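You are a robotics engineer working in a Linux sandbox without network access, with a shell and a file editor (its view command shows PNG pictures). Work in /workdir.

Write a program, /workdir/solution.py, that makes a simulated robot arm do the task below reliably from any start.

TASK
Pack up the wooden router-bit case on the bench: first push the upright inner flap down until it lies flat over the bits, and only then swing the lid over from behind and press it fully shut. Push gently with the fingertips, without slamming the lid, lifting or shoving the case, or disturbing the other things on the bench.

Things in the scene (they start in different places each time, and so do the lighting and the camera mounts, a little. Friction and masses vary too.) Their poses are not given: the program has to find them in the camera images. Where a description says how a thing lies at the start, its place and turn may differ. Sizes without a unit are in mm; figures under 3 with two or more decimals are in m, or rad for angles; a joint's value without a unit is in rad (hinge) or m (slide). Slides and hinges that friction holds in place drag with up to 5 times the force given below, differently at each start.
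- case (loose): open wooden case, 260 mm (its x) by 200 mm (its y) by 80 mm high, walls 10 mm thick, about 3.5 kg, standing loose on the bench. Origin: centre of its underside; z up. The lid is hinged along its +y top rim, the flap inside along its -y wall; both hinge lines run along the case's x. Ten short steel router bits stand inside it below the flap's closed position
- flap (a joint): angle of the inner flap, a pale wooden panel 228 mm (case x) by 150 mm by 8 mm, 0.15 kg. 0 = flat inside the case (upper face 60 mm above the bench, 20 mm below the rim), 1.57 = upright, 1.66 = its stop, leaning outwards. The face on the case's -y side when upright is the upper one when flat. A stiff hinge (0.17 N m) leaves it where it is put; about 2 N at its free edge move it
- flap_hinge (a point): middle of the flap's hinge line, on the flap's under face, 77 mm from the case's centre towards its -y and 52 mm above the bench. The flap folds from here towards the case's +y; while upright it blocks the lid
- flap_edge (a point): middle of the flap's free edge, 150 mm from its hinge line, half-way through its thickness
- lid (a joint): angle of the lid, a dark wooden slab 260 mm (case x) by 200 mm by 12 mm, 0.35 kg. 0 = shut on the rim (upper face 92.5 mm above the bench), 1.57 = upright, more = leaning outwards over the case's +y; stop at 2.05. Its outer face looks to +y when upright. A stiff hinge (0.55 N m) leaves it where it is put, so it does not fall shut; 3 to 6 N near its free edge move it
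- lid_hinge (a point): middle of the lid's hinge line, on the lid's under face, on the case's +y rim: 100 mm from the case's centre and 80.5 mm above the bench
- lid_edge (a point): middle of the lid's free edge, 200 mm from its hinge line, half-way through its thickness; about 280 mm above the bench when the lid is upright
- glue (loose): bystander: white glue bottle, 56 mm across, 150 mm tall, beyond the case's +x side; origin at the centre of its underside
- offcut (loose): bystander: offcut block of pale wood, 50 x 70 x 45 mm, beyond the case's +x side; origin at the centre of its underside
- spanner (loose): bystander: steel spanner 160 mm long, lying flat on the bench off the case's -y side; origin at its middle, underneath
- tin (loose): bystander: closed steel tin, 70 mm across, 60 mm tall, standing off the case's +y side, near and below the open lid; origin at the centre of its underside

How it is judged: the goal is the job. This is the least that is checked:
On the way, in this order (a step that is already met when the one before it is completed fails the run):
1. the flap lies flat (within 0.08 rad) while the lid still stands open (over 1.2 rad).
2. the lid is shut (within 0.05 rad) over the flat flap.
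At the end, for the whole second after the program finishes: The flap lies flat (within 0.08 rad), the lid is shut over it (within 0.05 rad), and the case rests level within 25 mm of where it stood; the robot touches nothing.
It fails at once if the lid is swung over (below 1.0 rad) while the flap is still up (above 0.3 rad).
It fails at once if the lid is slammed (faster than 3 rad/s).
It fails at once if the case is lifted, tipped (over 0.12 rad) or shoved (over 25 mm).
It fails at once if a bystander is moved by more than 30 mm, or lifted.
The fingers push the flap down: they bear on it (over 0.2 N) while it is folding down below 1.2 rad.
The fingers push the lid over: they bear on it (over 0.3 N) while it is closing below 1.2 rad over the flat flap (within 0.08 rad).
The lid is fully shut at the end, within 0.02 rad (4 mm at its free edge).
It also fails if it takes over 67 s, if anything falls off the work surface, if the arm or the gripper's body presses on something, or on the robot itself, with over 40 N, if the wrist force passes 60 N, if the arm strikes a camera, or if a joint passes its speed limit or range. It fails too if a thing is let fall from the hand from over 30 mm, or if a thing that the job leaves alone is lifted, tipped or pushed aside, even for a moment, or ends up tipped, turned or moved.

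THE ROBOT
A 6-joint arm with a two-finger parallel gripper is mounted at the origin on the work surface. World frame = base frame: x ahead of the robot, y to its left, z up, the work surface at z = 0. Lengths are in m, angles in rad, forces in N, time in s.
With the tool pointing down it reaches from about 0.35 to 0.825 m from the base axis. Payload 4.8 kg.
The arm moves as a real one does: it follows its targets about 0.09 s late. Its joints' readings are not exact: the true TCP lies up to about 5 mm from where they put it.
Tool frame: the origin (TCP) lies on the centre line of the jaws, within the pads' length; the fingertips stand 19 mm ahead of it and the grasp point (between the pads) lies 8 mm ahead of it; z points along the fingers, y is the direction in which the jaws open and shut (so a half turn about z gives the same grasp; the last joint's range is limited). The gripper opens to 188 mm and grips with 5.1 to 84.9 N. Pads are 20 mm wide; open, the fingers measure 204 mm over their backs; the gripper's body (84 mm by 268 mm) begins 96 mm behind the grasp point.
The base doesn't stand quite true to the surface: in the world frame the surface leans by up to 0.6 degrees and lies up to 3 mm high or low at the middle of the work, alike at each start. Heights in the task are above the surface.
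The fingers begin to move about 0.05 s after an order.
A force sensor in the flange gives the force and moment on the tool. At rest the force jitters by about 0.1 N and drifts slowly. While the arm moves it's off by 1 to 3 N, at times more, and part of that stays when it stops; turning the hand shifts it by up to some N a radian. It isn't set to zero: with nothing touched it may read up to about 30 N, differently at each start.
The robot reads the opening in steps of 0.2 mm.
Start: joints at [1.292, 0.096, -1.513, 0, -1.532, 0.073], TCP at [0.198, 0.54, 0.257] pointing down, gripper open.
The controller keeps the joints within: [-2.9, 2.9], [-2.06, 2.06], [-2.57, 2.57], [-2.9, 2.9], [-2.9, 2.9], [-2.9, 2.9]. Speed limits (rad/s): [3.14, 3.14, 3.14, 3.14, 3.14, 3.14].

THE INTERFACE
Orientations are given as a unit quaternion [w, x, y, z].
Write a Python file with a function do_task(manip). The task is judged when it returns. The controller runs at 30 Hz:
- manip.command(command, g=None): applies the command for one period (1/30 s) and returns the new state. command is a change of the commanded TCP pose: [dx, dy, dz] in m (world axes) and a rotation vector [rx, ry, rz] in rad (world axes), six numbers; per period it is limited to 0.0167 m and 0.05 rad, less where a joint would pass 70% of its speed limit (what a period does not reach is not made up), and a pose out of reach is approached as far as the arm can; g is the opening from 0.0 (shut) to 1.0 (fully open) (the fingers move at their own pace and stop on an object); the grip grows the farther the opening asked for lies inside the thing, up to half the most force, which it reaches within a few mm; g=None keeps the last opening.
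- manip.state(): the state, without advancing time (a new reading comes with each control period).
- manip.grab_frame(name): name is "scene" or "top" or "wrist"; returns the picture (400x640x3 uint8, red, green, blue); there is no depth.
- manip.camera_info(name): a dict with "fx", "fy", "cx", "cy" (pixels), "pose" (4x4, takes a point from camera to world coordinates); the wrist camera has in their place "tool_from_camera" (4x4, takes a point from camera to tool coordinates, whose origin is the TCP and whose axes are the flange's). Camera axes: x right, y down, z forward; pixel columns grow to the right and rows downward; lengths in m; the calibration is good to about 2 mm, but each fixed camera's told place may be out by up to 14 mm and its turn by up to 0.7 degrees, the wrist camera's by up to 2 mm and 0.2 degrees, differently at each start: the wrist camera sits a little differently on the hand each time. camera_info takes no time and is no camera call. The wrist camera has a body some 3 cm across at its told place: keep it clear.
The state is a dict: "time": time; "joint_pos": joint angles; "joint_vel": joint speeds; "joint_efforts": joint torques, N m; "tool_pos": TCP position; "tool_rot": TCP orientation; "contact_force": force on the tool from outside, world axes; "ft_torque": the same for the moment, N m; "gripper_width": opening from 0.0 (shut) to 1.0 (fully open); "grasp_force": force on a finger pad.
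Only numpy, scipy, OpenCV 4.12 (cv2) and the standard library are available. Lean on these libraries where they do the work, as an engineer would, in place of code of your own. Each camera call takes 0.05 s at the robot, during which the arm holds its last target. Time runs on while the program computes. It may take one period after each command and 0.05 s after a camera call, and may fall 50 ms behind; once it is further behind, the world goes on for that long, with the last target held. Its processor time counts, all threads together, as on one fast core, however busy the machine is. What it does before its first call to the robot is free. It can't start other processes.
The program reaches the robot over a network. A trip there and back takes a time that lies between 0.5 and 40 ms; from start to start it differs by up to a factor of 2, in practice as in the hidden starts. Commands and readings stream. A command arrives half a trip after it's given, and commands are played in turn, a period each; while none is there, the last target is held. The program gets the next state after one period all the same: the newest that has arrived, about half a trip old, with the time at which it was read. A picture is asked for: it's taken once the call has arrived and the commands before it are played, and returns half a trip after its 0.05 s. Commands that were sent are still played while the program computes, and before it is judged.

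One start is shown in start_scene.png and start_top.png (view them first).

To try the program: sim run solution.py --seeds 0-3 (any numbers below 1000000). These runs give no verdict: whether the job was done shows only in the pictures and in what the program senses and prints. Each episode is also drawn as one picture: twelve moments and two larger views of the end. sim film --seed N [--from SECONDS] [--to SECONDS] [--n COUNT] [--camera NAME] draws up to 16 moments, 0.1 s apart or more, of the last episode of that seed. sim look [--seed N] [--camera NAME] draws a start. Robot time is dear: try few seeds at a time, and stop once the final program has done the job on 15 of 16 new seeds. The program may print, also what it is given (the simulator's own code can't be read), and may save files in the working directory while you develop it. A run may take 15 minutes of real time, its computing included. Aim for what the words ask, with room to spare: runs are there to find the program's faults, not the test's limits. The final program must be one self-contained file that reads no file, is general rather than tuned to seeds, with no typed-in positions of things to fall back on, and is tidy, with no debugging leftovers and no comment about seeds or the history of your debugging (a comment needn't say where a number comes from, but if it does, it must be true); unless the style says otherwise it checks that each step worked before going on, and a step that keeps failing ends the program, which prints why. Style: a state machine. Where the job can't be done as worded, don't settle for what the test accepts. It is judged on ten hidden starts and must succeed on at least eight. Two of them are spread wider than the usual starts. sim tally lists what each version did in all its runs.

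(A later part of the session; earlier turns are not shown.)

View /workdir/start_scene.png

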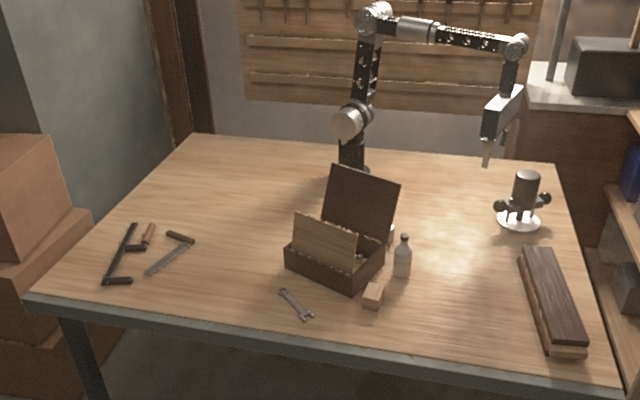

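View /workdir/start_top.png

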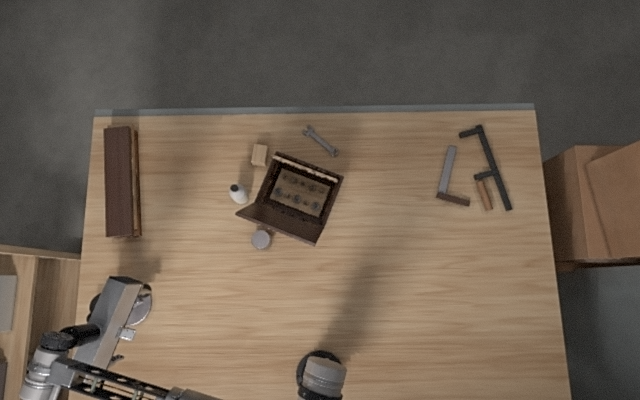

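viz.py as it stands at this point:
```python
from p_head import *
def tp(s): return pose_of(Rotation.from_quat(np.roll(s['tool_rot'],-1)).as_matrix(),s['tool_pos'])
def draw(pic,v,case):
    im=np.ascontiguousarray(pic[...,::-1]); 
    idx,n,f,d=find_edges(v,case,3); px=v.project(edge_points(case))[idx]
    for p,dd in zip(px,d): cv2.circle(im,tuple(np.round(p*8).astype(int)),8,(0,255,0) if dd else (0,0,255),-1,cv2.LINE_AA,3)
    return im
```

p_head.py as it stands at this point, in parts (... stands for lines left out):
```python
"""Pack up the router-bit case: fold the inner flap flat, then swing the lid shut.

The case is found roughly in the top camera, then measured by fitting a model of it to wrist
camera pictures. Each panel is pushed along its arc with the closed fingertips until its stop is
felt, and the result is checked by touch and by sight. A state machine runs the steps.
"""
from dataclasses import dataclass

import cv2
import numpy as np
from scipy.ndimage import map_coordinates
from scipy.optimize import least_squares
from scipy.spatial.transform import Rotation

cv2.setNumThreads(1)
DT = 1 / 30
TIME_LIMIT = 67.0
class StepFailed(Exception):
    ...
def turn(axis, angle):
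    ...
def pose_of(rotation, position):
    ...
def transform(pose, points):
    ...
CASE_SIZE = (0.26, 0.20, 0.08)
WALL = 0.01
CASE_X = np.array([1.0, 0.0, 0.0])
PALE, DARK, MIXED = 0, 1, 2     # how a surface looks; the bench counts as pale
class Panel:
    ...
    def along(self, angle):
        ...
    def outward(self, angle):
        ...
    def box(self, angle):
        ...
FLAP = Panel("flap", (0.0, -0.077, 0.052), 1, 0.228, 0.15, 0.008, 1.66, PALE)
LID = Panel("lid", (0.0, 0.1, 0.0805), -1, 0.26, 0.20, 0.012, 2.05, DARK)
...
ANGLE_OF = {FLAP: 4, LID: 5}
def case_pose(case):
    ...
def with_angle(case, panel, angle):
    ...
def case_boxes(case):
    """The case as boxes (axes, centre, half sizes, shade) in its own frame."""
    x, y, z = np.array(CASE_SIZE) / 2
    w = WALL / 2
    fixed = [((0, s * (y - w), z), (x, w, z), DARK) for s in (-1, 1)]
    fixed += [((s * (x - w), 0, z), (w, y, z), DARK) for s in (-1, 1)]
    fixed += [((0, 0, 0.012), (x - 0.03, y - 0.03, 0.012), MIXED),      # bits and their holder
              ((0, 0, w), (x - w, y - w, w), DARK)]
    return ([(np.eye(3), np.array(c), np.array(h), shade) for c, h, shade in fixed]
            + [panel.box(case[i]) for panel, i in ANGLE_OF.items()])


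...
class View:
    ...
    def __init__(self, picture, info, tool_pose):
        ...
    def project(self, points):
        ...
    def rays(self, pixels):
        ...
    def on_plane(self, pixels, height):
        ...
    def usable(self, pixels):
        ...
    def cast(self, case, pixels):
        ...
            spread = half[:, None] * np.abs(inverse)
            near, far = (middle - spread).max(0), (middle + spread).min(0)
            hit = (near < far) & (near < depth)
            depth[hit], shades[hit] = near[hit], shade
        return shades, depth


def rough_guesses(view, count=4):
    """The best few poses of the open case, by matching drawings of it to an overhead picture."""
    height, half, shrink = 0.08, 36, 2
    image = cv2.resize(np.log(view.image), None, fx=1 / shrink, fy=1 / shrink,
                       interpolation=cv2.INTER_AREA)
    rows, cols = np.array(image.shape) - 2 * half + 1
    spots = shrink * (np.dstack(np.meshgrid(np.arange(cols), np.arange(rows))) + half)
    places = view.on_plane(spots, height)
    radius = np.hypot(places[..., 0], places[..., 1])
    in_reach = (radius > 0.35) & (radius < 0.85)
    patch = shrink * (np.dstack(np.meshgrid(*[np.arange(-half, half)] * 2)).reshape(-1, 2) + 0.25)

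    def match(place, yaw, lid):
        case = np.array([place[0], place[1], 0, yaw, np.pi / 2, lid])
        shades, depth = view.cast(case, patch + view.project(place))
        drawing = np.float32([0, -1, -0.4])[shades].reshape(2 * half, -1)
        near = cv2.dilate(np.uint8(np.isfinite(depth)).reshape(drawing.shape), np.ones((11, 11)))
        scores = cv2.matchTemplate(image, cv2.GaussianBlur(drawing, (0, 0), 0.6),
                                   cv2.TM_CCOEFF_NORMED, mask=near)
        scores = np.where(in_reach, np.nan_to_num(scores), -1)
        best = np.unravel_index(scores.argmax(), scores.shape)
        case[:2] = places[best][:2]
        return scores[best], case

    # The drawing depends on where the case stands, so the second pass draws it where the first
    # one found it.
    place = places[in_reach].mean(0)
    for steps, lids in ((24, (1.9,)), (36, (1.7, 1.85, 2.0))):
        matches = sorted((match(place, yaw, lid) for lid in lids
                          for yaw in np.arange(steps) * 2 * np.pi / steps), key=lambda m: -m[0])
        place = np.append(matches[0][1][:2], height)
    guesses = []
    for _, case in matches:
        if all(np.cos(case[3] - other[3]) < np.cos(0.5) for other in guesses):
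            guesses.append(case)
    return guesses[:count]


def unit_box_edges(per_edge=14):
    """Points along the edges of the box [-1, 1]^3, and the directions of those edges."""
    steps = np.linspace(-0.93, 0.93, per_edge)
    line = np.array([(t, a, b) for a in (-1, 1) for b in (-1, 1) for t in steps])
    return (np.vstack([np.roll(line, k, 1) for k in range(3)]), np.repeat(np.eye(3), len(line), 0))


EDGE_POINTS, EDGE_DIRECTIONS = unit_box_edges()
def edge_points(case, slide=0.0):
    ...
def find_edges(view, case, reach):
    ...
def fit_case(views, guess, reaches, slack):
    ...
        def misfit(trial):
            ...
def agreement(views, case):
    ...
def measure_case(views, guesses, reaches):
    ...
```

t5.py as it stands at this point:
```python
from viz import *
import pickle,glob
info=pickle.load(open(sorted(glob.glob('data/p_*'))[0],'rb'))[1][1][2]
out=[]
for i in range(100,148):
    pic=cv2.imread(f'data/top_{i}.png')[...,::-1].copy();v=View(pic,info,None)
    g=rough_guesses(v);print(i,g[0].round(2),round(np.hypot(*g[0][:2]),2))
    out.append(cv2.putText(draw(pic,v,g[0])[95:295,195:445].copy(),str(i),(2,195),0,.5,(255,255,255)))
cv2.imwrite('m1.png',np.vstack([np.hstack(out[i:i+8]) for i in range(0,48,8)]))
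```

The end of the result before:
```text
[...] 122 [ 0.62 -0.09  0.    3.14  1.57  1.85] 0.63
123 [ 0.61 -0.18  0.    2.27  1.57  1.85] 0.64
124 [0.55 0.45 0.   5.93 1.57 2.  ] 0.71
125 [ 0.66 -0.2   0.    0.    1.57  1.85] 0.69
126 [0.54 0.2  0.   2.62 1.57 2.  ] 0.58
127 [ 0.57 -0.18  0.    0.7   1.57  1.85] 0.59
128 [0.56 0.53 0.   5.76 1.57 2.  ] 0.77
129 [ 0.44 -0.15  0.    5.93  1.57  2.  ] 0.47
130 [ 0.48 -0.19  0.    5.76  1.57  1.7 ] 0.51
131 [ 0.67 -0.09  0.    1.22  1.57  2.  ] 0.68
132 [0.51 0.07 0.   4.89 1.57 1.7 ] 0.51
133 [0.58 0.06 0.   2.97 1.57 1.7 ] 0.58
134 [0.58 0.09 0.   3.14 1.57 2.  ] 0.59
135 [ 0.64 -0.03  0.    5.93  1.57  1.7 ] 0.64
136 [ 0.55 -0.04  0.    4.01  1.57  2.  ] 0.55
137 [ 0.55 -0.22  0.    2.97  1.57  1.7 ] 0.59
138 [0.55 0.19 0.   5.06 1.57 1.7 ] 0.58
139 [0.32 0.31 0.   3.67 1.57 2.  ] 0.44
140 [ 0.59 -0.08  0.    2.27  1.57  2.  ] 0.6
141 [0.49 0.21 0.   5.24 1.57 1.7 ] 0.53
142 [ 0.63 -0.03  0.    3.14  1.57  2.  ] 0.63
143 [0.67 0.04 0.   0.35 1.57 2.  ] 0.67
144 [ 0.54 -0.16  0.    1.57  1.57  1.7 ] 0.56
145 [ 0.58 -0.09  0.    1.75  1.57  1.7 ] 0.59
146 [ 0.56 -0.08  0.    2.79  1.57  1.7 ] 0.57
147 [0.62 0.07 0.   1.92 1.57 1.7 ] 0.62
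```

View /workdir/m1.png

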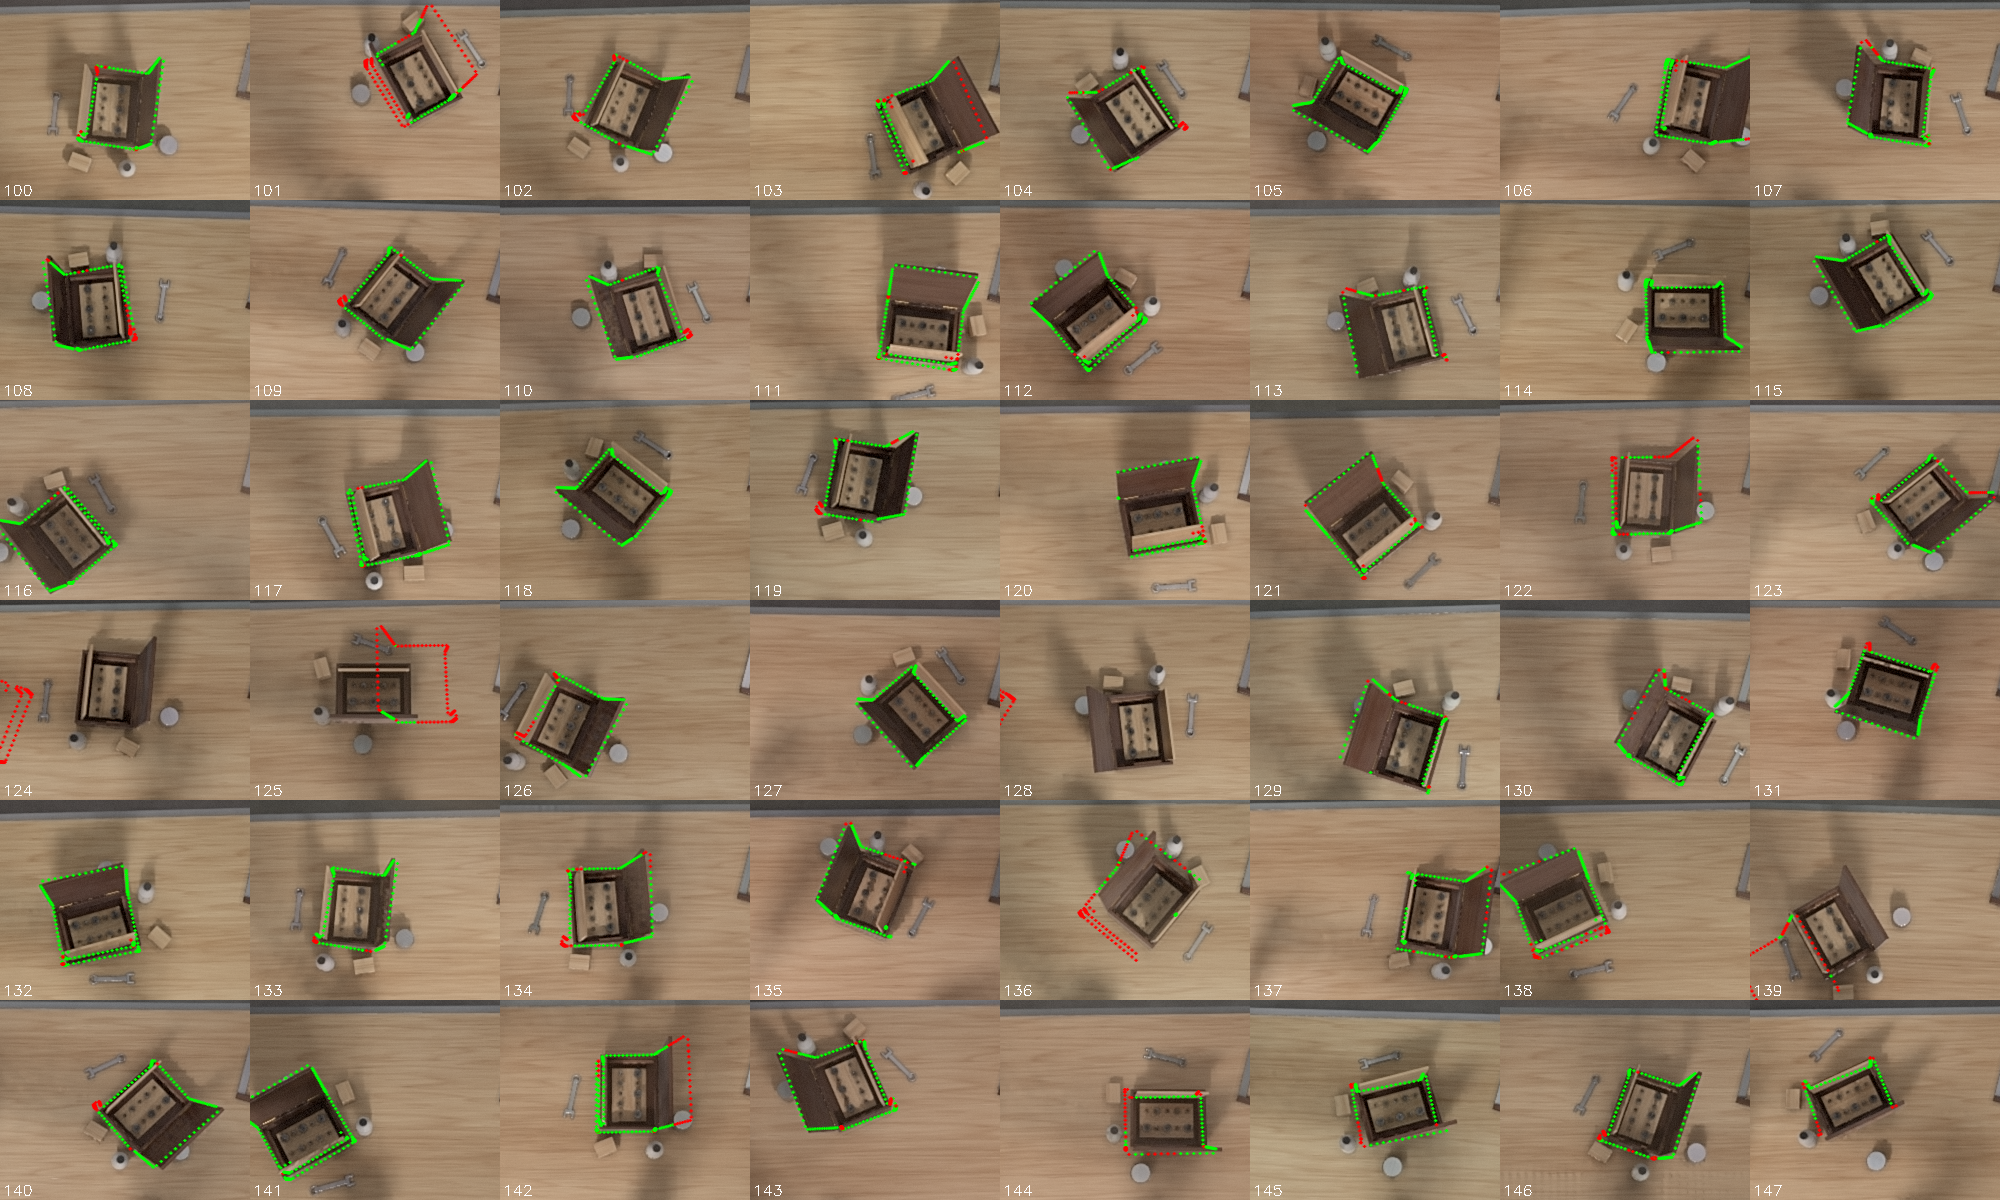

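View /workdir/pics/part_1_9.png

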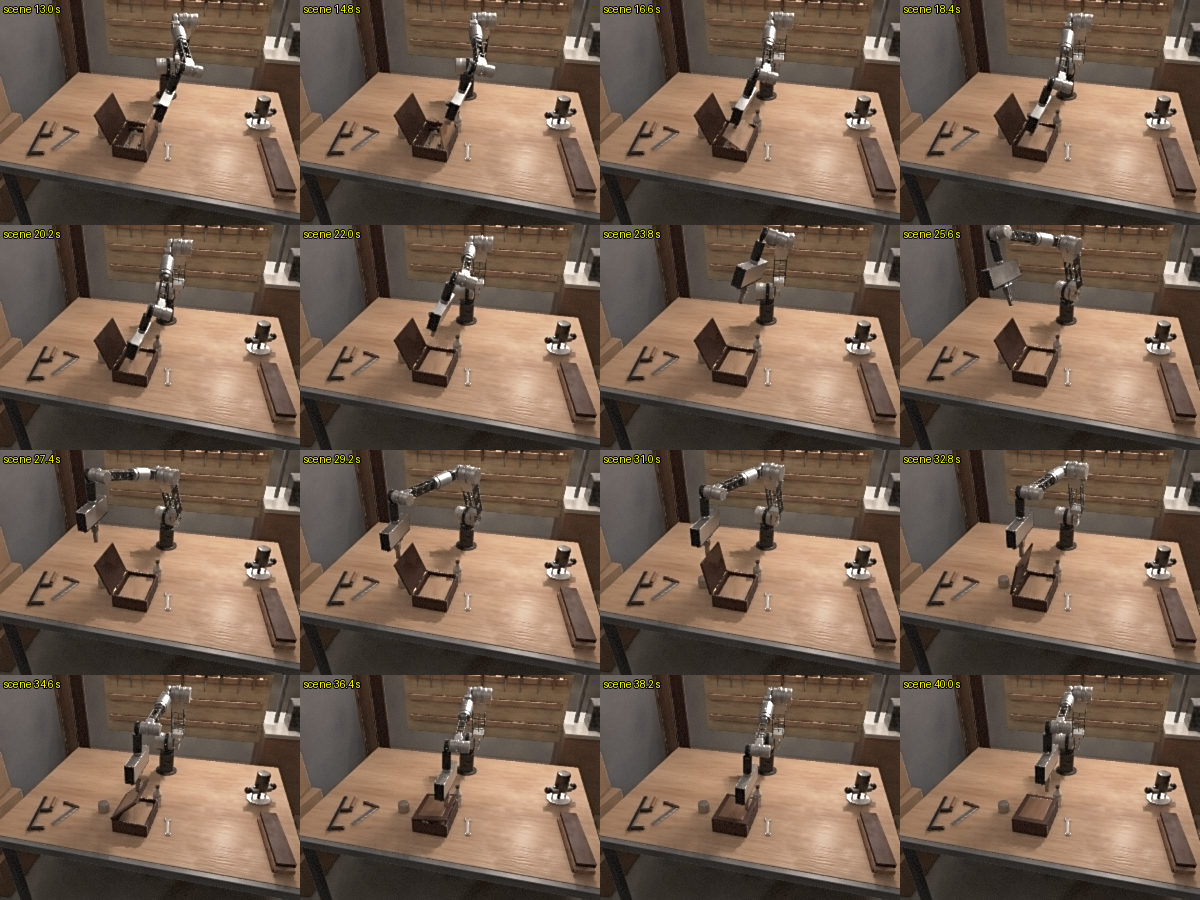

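```bash
cd /workdir; python3 - <<'E'
s=open('p_head.py').read()
a=s.index("def rough_guesses");b=s.index("def unit_box_edges")
s=s[:a]+'''def rough_guesses(view, count=6):
    """The best few poses of the open case, by matching drawings of it to an overhead picture."""
    height, half, shrink = 0.08, 36, 2
    image = cv2.resize(np.log(view.image), None, fx=1 / shrink, fy=1 / shrink,
                       interpolation=cv2.INTER_AREA)
    image -= image.mean()
    rows, cols = np.array(image.shape) - 2 * half + 1
    spots = shrink * (np.dstack(np.meshgrid(np.arange(cols), np.arange(rows))) + half)
    places = view.on_plane(spots, height)
    radius = np.hypot(places[..., 0], places[..., 1])
    in_reach = (radius > 0.35) & (radius < 0.82)
    patch = shrink * (np.dstack(np.meshgrid(*[np.arange(-half, half)] * 2)).reshape(-1, 2) + 0.25)

    def match(place, yaw, lid):
        case = np.array([place[0], place[1], 0, yaw, 1.45, lid])
        shades, depth = view.cast(case, patch + view.project(place))
        drawing = np.float32([0, -1, -0.3])[shades].reshape(2 * half, -1)
        drawing = cv2.GaussianBlur(drawing, (0, 0), 0.7)
        near = cv2.dilate(np.float32(np.isfinite(depth)).reshape(drawing.shape), np.ones((11, 11)))
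        near /= near.sum()
        drawing -= (drawing * near).sum()
        drawing /= np.sqrt((drawing ** 2 * near).sum())
        mean, square, shared = (cv2.matchTemplate(a, b, cv2.TM_CCORR) for a, b in
                                ((image, near), (image ** 2, near), (image, drawing * near)))
        # A correlation, with a floor under the variance so that faint shadows score low.
        scores = np.where(in_reach, shared / np.sqrt(square - mean ** 2 + 0.25 ** 2), -1)
        best = np.unravel_index(scores.argmax(), scores.shape)
        case[:2] = places[best][:2]
        return scores[best], case

    # The drawing depends on where the case stands, so the second pass draws it where the first
    # one found it.
    place = view.on_plane(view.centre, height)
    for steps, lids in ((24, (1.7, 1.95)), (36, (1.65, 1.82, 2.0))):
        matches = sorted((match(place, yaw, lid) for lid in lids
                          for yaw in np.arange(steps) * 2 * np.pi / steps), key=lambda m: -m[0])
        place = np.append(matches[0][1][:2], height)
    guesses = []
    for _, case in matches:
        if all(np.cos(case[3] - other[3]) < np.cos(0.5) for other in guesses):
            guesses.append(case)
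    return guesses[:count]


'''+s[b:]
open('p_head.py','w').write(s)
E
cat > t5.py <<'E'
import viz,sys,time
src=open('p_head.py').read().replace("    guesses = []\n","    guesses = [];global M;M=matches\n");exec(src)
import pickle,glob
info=pickle.load(open(sorted(glob.glob('data/p_*'))[0],'rb'))[1][1][2]
out=[];lo=int(sys.argv[1])
for i in range(lo,lo+48):
    pic=cv2.imread(f'data/top_{i}.png')[...,::-1].copy();v=View(pic,info,None)
    t=time.time();g=rough_guesses(v);t=time.time()-t
    sc=[next(m[0] for m in M if m[1] is x) for x in g]
    far=max([m[0] for m in M if np.linalg.norm(m[1][:2]-g[0][:2])>.12]+[0])
    print(i,g[0].round(2),'%.2f %.2f far %.2f t %.1f'%(sc[0],sc[1],far,t))
    out.append(cv2.putText(viz.draw(pic,v,g[0])[95:295,195:445].copy(),str(i),(2,195),0,.5,(255,255,255)))
cv2.imwrite('m1.png',np.vstack([np.hstack(out[i:i+8]) for i in range(0,48,8)]))
E
python3 t5.py 100
```

View /workdir/m1.png

```text
100 [0.58 0.04 0.   2.97 1.45 1.65] 0.47 0.42 far 0.45 t 0.3
101 [ 0.69 -0.18  0.    0.52  1.45  1.65] 0.53 0.40 far 0.40 t 0.3
102 [ 0.6  -0.02  0.    2.62  1.45  1.82] 0.53 0.45 far 0.45 t 0.3
103 [ 0.5  -0.18  0.    3.67  1.45  1.82] 0.48 0.47 far 0.47 t 0.3
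104 [ 0.55 -0.06  0.    0.52  1.45  1.82] 0.52 0.44 far 0.44 t 0.3
105 [0.62 0.02 0.   1.05 1.45 1.82] 0.58 0.46 far 0.46 t 0.3
106 [ 0.6  -0.26  0.    2.97  1.45  1.82] 0.53 0.42 far 0.40 t 0.3
107 [ 0.51 -0.06  0.    4.54  1.45  2.  ] 0.48 0.46 far 0.44 t 0.3
108 [0.58 0.07 0.   0.17 1.45 1.65] 0.63 0.48 far 0.49 t 0.3
109 [ 0.64 -0.07  0.    2.44  1.45  2.  ] 0.58 0.46 far 0.46 t 0.3
110 [ 0.57 -0.1   0.    0.35  1.45  1.82] 0.51 0.42 far 0.42 t 0.3
111 [ 0.23 -0.73  0.    3.14  1.45  2.  ] 0.49 0.47 far 0.47 t 0.3
112 [0.53 0.07 0.   5.41 1.45 1.65] 0.51 0.48 far 0.48 t 0.3
113 [ 0.5  -0.14  0.    0.17  1.45  2.  ] 0.50 0.48 far 0.48 t 0.3
114 [ 0.57 -0.23  0.    1.57  1.45  1.82] 0.58 0.47 far 0.47 t 0.3
115 [ 0.68 -0.07  0.    0.52  1.45  2.  ] 0.63 0.48 far 0.48 t 0.3
116 [0.49 0.17 0.   0.7  1.45 1.65] 0.54 0.48 far 0.48 t 0.3
117 [ 0.53 -0.06  0.    3.32  1.45  1.82] 0.45 0.42 far 0.42 t 0.3
118 [ 0.63 -0.02  0.    0.87  1.45  1.65] 0.46 0.46 far 0.46 t 0.3
119 [0.68 0.02 0.   2.97 1.45 1.82] 0.66 0.51 far 0.51 t 0.3
120 [ 0.48 -0.16  0.    4.89  1.45  2.  ] 0.57 0.47 far 0.47 t 0.3
121 [ 0.42 -0.09  0.    5.41  1.45  2.  ] 0.46 0.44 far 0.44 t 0.3
122 [0.55 0.5  0.   5.76 1.45 2.  ] 0.44 0.39 far 0.37 t 0.3
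123 [ 0.61 -0.18  0.    2.27  1.45  1.82] 0.52 0.45 far 0.45 t 0.3
124 [0.65 0.05 0.   2.97 1.45 1.82] 0.49 0.48 far 0.48 t 0.3
125 [ 0.49 -0.02  0.    4.71  1.45  2.  ] 0.45 0.44 far 0.44 t 0.3
126 [0.53 0.18 0.   2.62 1.45 1.82] 0.54 0.52 far 0.52 t 0.3
127 [ 0.57 -0.18  0.    0.7   1.45  1.82] 0.63 0.53 far 0.53 t 0.3
128 [ 0.51 -0.04  0.    3.32  1.45  1.82] 0.43 0.42 far 0.42 t 0.3
129 [ 0.44 -0.15  0.    5.93  1.45  2.  ] 0.47 0.46 far 0.46 t 0.3
130 [ 0.2  -0.72  0.    3.14  1.45  2.  ] 0.45 0.41 far 0.41 t 0.3
131 [ 0.48 -0.05  0.    4.54  1.45  2.  ] 0.54 0.53 far 0.53 t 0.3
132 [0.51 0.07 0.   4.89 1.45 1.65] 0.55 0.50 far 0.50 t 0.3
133 [0.58 0.05 0.   2.97 1.45 1.65] 0.44 0.40 far 0.40 t 0.3
134 [0.58 0.06 0.   3.14 1.45 1.82] 0.50 0.45 far 0.45 t 0.3
135 [ 0.63 -0.02  0.    5.93  1.45  1.65] 0.55 0.45 far 0.45 t 0.3
136 [ 0.55 -0.04  0.    4.01  1.45  2.  ] 0.46 0.45 far 0.45 t 0.3
137 [ 0.25 -0.75  0.    3.14  1.45  2.  ] 0.47 0.41 far 0.46 t 0.3
138 [0.45 0.15 0.   5.06 1.45 2.  ] 0.43 0.42 far 0.42 t 0.3
139 [ 0.2  -0.71  0.    3.14  1.45  2.  ] 0.45 0.40 far 0.38 t 0.3
140 [ 0.58 -0.1   0.    2.27  1.45  2.  ] 0.56 0.50 far 0.50 t 0.3
141 [0.47 0.19 0.   5.24 1.45 1.82] 0.57 0.49 far 0.49 t 0.3
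142 [ 0.63 -0.04  0.    3.14  1.45  1.65] 0.44 0.42 far 0.42 t 0.3
143 [0.67 0.06 0.   0.35 1.45 2.  ] 0.57 0.41 far 0.41 t 0.3
144 [ 0.54 -0.18  0.    1.57  1.45  1.65] 0.48 0.45 far 0.45 t 0.3
145 [ 0.58 -0.11  0.    1.75  1.45  1.65] 0.54 0.47 far 0.47 t 0.3
146 [ 0.56 -0.09  0.    2.79  1.45  1.65] 0.59 0.44 far 0.44 t 0.3
147 [ 0.45 -0.    0.    5.06  1.45  2.  ] 0.45 0.43 far 0.43 t 0.3
```

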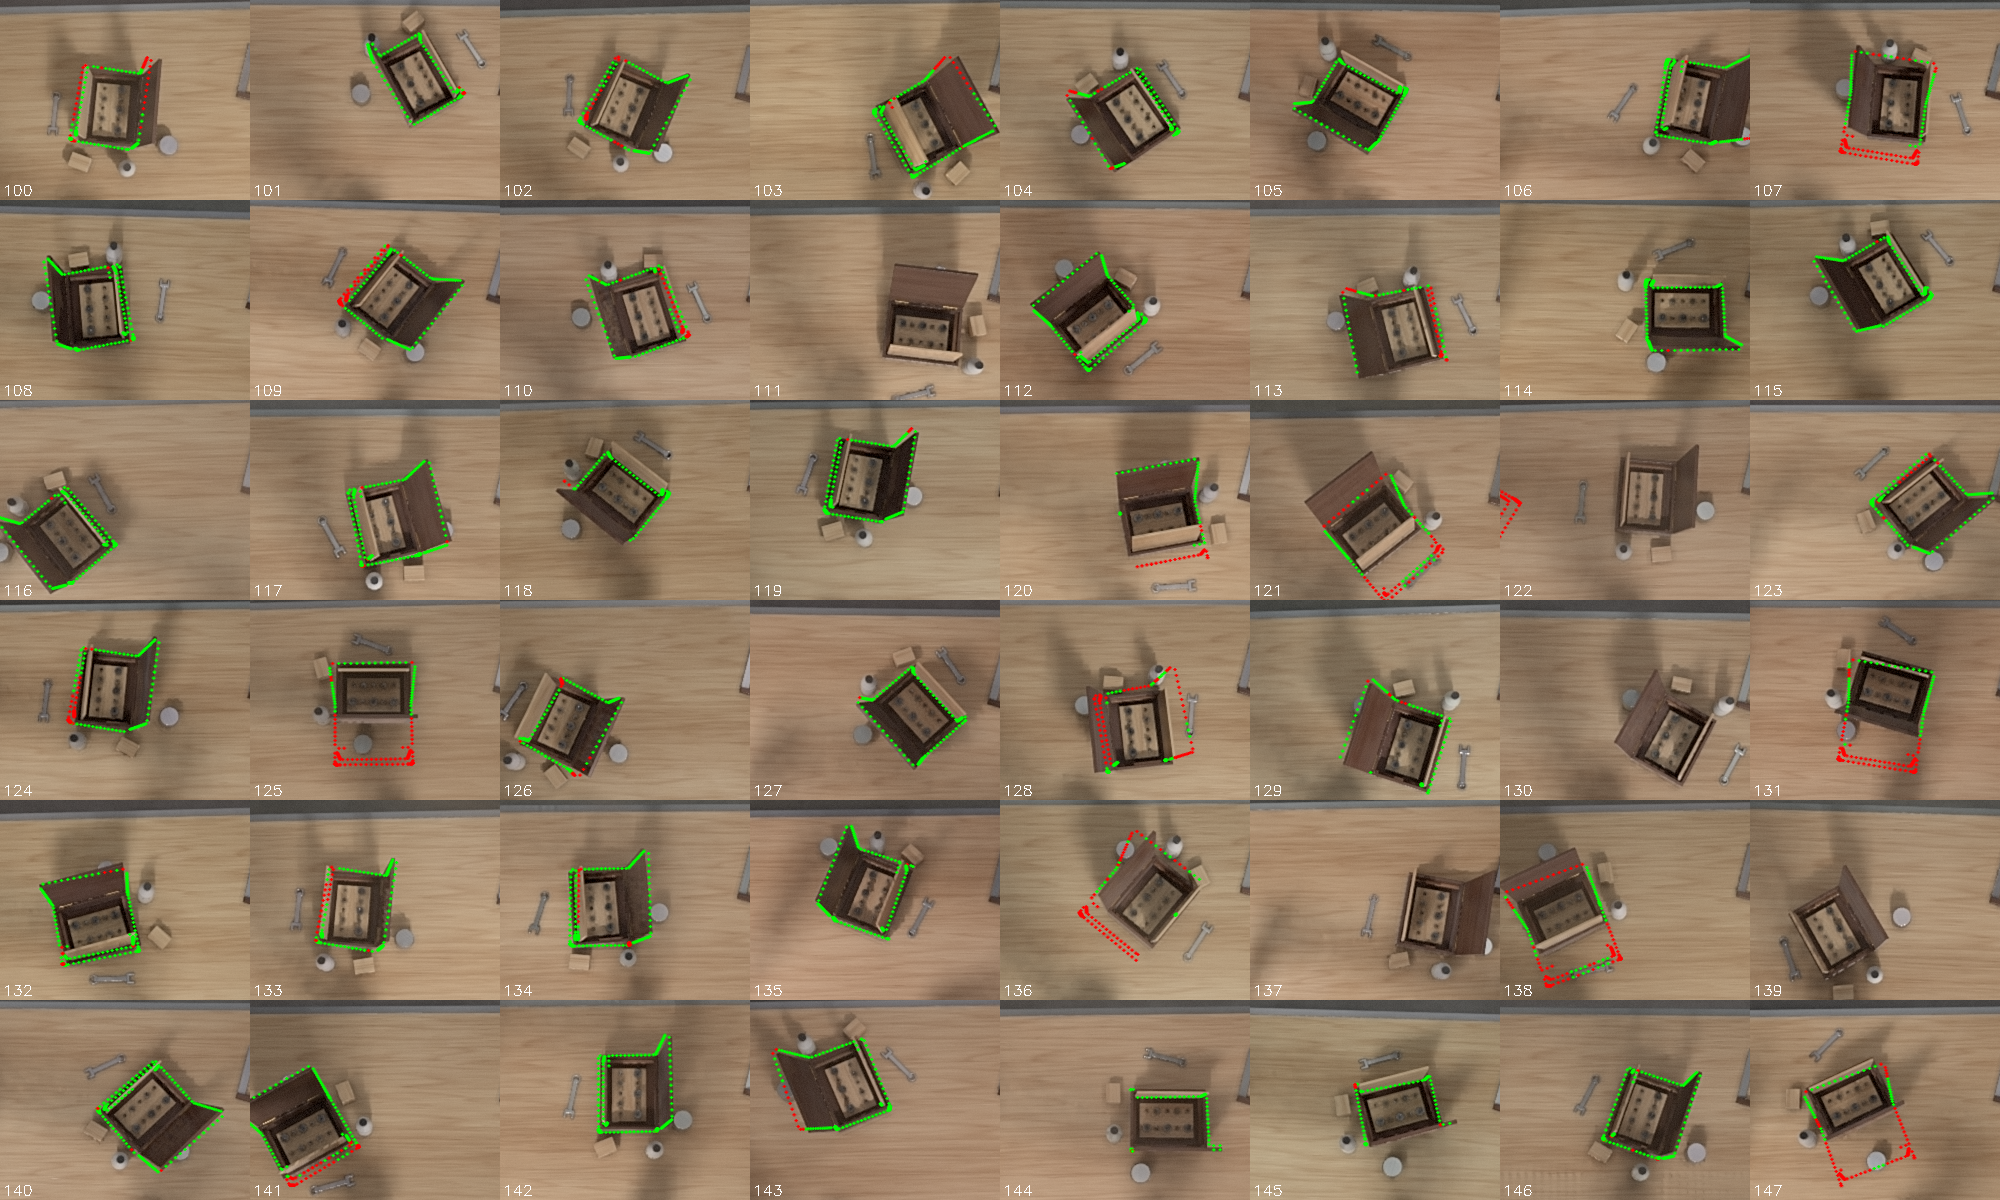

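```bash
cd /workdir; cat > t6.py <<'E'
from viz import *
import pickle,glob
f=sorted(glob.glob('data/r_*'))[-1]
log,fr,pu=pickle.load(open(f,'rb'));c=np.array([.650,-.056,-.001,3.108,1.55,1.99]);o=[]
for z in (.015,.025,.035):
  r=[]
  for x in fr[1:4]:
    v=View(x[1],x[2],tp(x[3]))
    X,Y=np.meshgrid(np.arange(-280,280)/2000,np.arange(200,-200,-1)/2000)
    p=v.project(transform(case_pose(c),np.dstack([X,Y,X*0+z]))).astype(np.float32)
    im=cv2.remap(x[1][...,::-1].copy(),p[...,0],p[...,1],1)
    cv2.rectangle(im,(80,80),(480,320),(0,255,0));r.append(im)
  o.append(np.hstack(r))
cv2.imwrite('m1.png',np.vstack(o))
E
python3 t6.py
```

View /workdir/m1.png

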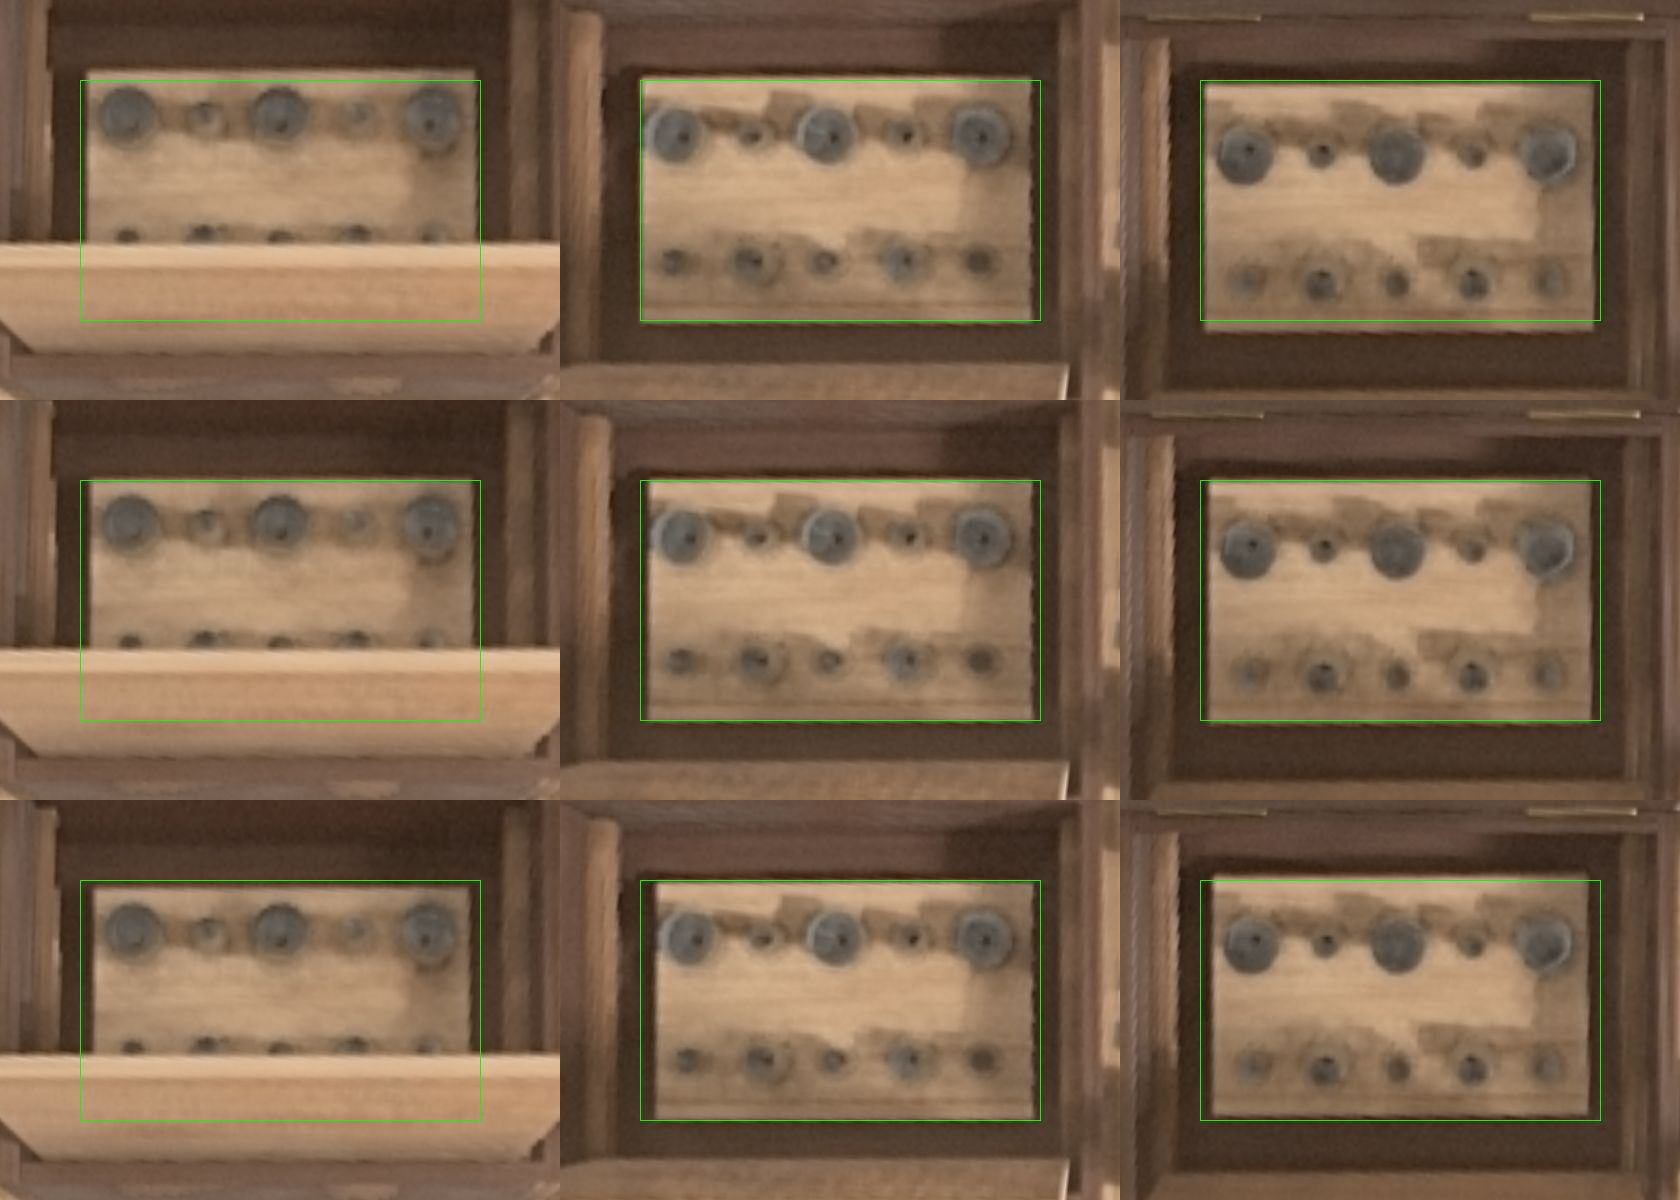

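```bash
cd /workdir; python3 - <<'E'
s=open('p_head.py').read()
s=s.replace("((0, 0, 0.012), (x - 0.03, y - 0.03, 0.012), MIXED),      # bits","((0, 0, 0.013), (0.095, 0.06, 0.013), MIXED),     # bits")
a=s.index("def rough_guesses");b=s.index("def unit_box_edges")
s=s[:a]+s[b:]+'''

def slopes(image):
    return np.dstack([cv2.Sobel(image, cv2.CV_32F, *order) for order in ((1, 0), (0, 1))]) / 8


def rough_guesses(view, count=5):
    """The best few poses of the open case, by matching drawings of it to an overhead picture."""
    height, half, shrink = 0.08, 36, 2
    edges = slopes(cv2.pyrDown(np.log(view.image)))
    edges /= np.sqrt((edges ** 2).sum(2, keepdims=True) + 0.06 ** 2)    # all clear edges count alike
    rows, cols = np.array(edges.shape[:2]) - 2 * half + 1
    spots = shrink * (np.dstack(np.meshgrid(np.arange(cols), np.arange(rows))) + half)
    places = view.on_plane(spots, height)
    radius = np.hypot(places[..., 0], places[..., 1])
    in_reach = (radius > 0.35) & (radius < 0.82)
    patch = shrink * np.dstack(np.meshgrid(*[np.arange(-half, half)] * 2)).reshape(-1, 2)

    def match(place, yaw, flap, lid):
        case = np.array([place[0], place[1], 0, yaw, flap, lid])
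        shades, _ = view.cast(case, patch + view.project(place))
        drawing = np.float32([0, -1, -0.2])[shades].reshape(2 * half, -1)
        drawing = slopes(cv2.GaussianBlur(drawing, (0, 0), 0.8))
        scores = cv2.matchTemplate(edges, drawing, cv2.TM_CCORR) / np.linalg.norm(drawing)
        best = np.unravel_index(np.where(in_reach, scores, -1).argmax(), scores.shape)
        case[:2] = places[best][:2]
        return scores[best], case

    # The drawing depends on where the case stands, so the second pass draws it where the first
    # one found it.
    place = view.on_plane(view.centre, height)
    for flaps, lids in (((1.45,), (1.7, 1.9)), ((1.35, 1.55), (1.67, 1.82, 1.97))):
        trials = product(np.radians(np.arange(0, 360, 10)), flaps, lids)
        matches = sorted((match(place, *trial) for trial in trials), key=lambda m: -m[0])
        place = np.append(matches[0][1][:2], height)
    guesses = []
    for _, case in matches:
        if all(np.cos(case[3] - other[3]) < np.cos(0.5) for other in guesses):
            guesses.append(case)
    return guesses[:count]
'''
s=s.replace("from dataclasses import dataclass\n","from dataclasses import dataclass\nfrom itertools import product\n")
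open('p_head.py','w').write(s)
E
python3 t5.py 100
```

View /workdir/m1.png

```text
100 [0.58 0.02 0.   2.97 1.55 1.67] 15.81 9.79 far 8.32 t 0.9
101 [ 0.69 -0.19  0.    0.52  1.35  1.67] 18.57 10.43 far 9.15 t 0.9
102 [ 0.59 -0.03  0.    2.79  1.35  1.82] 16.65 13.92 far 8.70 t 0.8
103 [ 0.5  -0.18  0.    3.67  1.35  1.97] 17.94 15.23 far 11.01 t 0.9
104 [ 0.55 -0.06  0.    0.52  1.35  1.82] 18.80 13.33 far 11.90 t 0.9
105 [0.62 0.02 0.   1.05 1.55 1.82] 20.80 12.69 far 11.96 t 0.9
106 [ 0.6  -0.26  0.    2.97  1.35  1.82] 17.83 12.10 far 10.98 t 0.9
107 [ 0.59 -0.11  0.    6.11  1.55  1.82] 15.98 13.84 far 9.22 t 0.9
108 [0.58 0.07 0.   0.   1.35 1.67] 16.23 14.96 far 8.35 t 0.9
109 [ 0.62 -0.09  0.    2.44  1.35  1.82] 18.62 13.14 far 10.02 t 0.9
110 [ 0.56 -0.1   0.    0.35  1.55  1.82] 15.89 12.58 far 8.27 t 0.9
111 [ 0.5  -0.18  0.    4.54  1.55  1.82] 17.94 11.41 far 11.41 t 0.9
112 [0.53 0.07 0.   5.41 1.55 1.67] 18.74 13.95 far 8.49 t 0.9
113 [ 0.5  -0.13  0.    0.17  1.35  1.97] 18.26 13.68 far 7.87 t 0.8
114 [ 0.57 -0.23  0.    1.57  1.55  1.82] 20.78 13.08 far 11.69 t 0.8
115 [ 0.69 -0.07  0.    0.52  1.35  1.97] 20.57 12.16 far 8.47 t 0.8
116 [0.49 0.17 0.   0.7  1.55 1.67] 21.45 13.11 far 8.51 t 0.8
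117 [ 0.53 -0.06  0.    3.32  1.35  1.82] 17.52 10.35 far 8.13 t 0.8
118 [ 0.64 -0.02  0.    0.87  1.55  1.82] 20.06 12.65 far 10.69 t 0.8
119 [0.68 0.02 0.   2.97 1.35 1.82] 22.08 13.97 far 9.67 t 0.8
120 [ 0.53 -0.15  0.    4.89  1.35  1.67] 21.14 15.06 far 8.44 t 0.8
121 [ 0.5  -0.02  0.    5.41  1.35  1.97] 17.68 14.04 far 14.04 t 0.8
122 [ 0.62 -0.11  0.    2.97  1.55  1.67] 15.03 10.90 far 7.89 t 0.8
123 [ 0.6  -0.19  0.    2.27  1.35  1.82] 19.06 12.74 far 10.72 t 0.8
124 [0.65 0.03 0.   2.97 1.35 1.67] 17.18 11.34 far 10.10 t 0.8
125 [ 0.67 -0.02  0.    1.57  1.35  1.82] 15.62 12.05 far 8.40 t 0.8
126 [0.54 0.19 0.   2.79 1.55 1.97] 15.75 11.63 far 10.86 t 0.8
127 [ 0.57 -0.18  0.    0.7   1.55  1.82] 21.84 11.76 far 9.76 t 0.8
128 [ 0.5  -0.08  0.    0.    1.55  1.82] 14.11 13.33 far 8.91 t 0.8
129 [ 0.44 -0.15  0.    5.93  1.55  1.97] 18.66 13.61 far 7.71 t 0.8
130 [ 0.47 -0.19  0.    5.76  1.55  1.82] 16.43 12.22 far 7.85 t 0.8
131 [ 0.64 -0.08  0.    1.22  1.35  1.82] 21.10 12.31 far 9.62 t 0.8
132 [0.51 0.07 0.   4.89 1.55 1.67] 19.66 14.91 far 7.72 t 0.8
133 [0.58 0.05 0.   2.97 1.55 1.67] 16.07 10.36 far 8.57 t 0.8
134 [0.59 0.06 0.   3.14 1.35 1.82] 17.23 9.84 far 9.02 t 0.8
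135 [ 0.63 -0.02  0.    5.93  1.35  1.67] 19.74 12.85 far 9.76 t 0.8
136 [ 0.59 -0.13  0.    5.59  1.55  1.67] 14.22 13.60 far 8.70 t 0.8
137 [ 0.56 -0.22  0.    2.97  1.55  1.97] 16.66 11.09 far 10.99 t 0.8
138 [0.56 0.19 0.   5.06 1.55 1.67] 13.85 10.31 far 9.11 t 0.9
139 [0.49 0.12 0.   3.67 1.55 1.67] 15.18 11.47 far 7.65 t 0.9
140 [ 0.59 -0.1   0.    2.27  1.35  1.97] 19.83 12.82 far 10.01 t 0.9
141 [0.49 0.21 0.   5.24 1.55 1.67] 21.95 14.30 far 7.57 t 0.8
142 [ 0.63 -0.04  0.    3.14  1.55  1.67] 16.11 11.22 far 10.10 t 0.9
143 [0.66 0.07 0.   0.35 1.55 1.82] 18.10 12.19 far 8.48 t 0.9
144 [ 0.54 -0.18  0.    1.57  1.55  1.67] 17.47 12.75 far 8.52 t 0.8
145 [ 0.58 -0.11  0.    1.75  1.55  1.67] 17.53 11.92 far 10.86 t 0.9
146 [ 0.56 -0.09  0.    2.79  1.35  1.67] 19.64 15.12 far 7.29 t 0.8
147 [0.61 0.05 0.   2.09 1.55 1.67] 14.96 9.54 far 8.66 t 0.8
```

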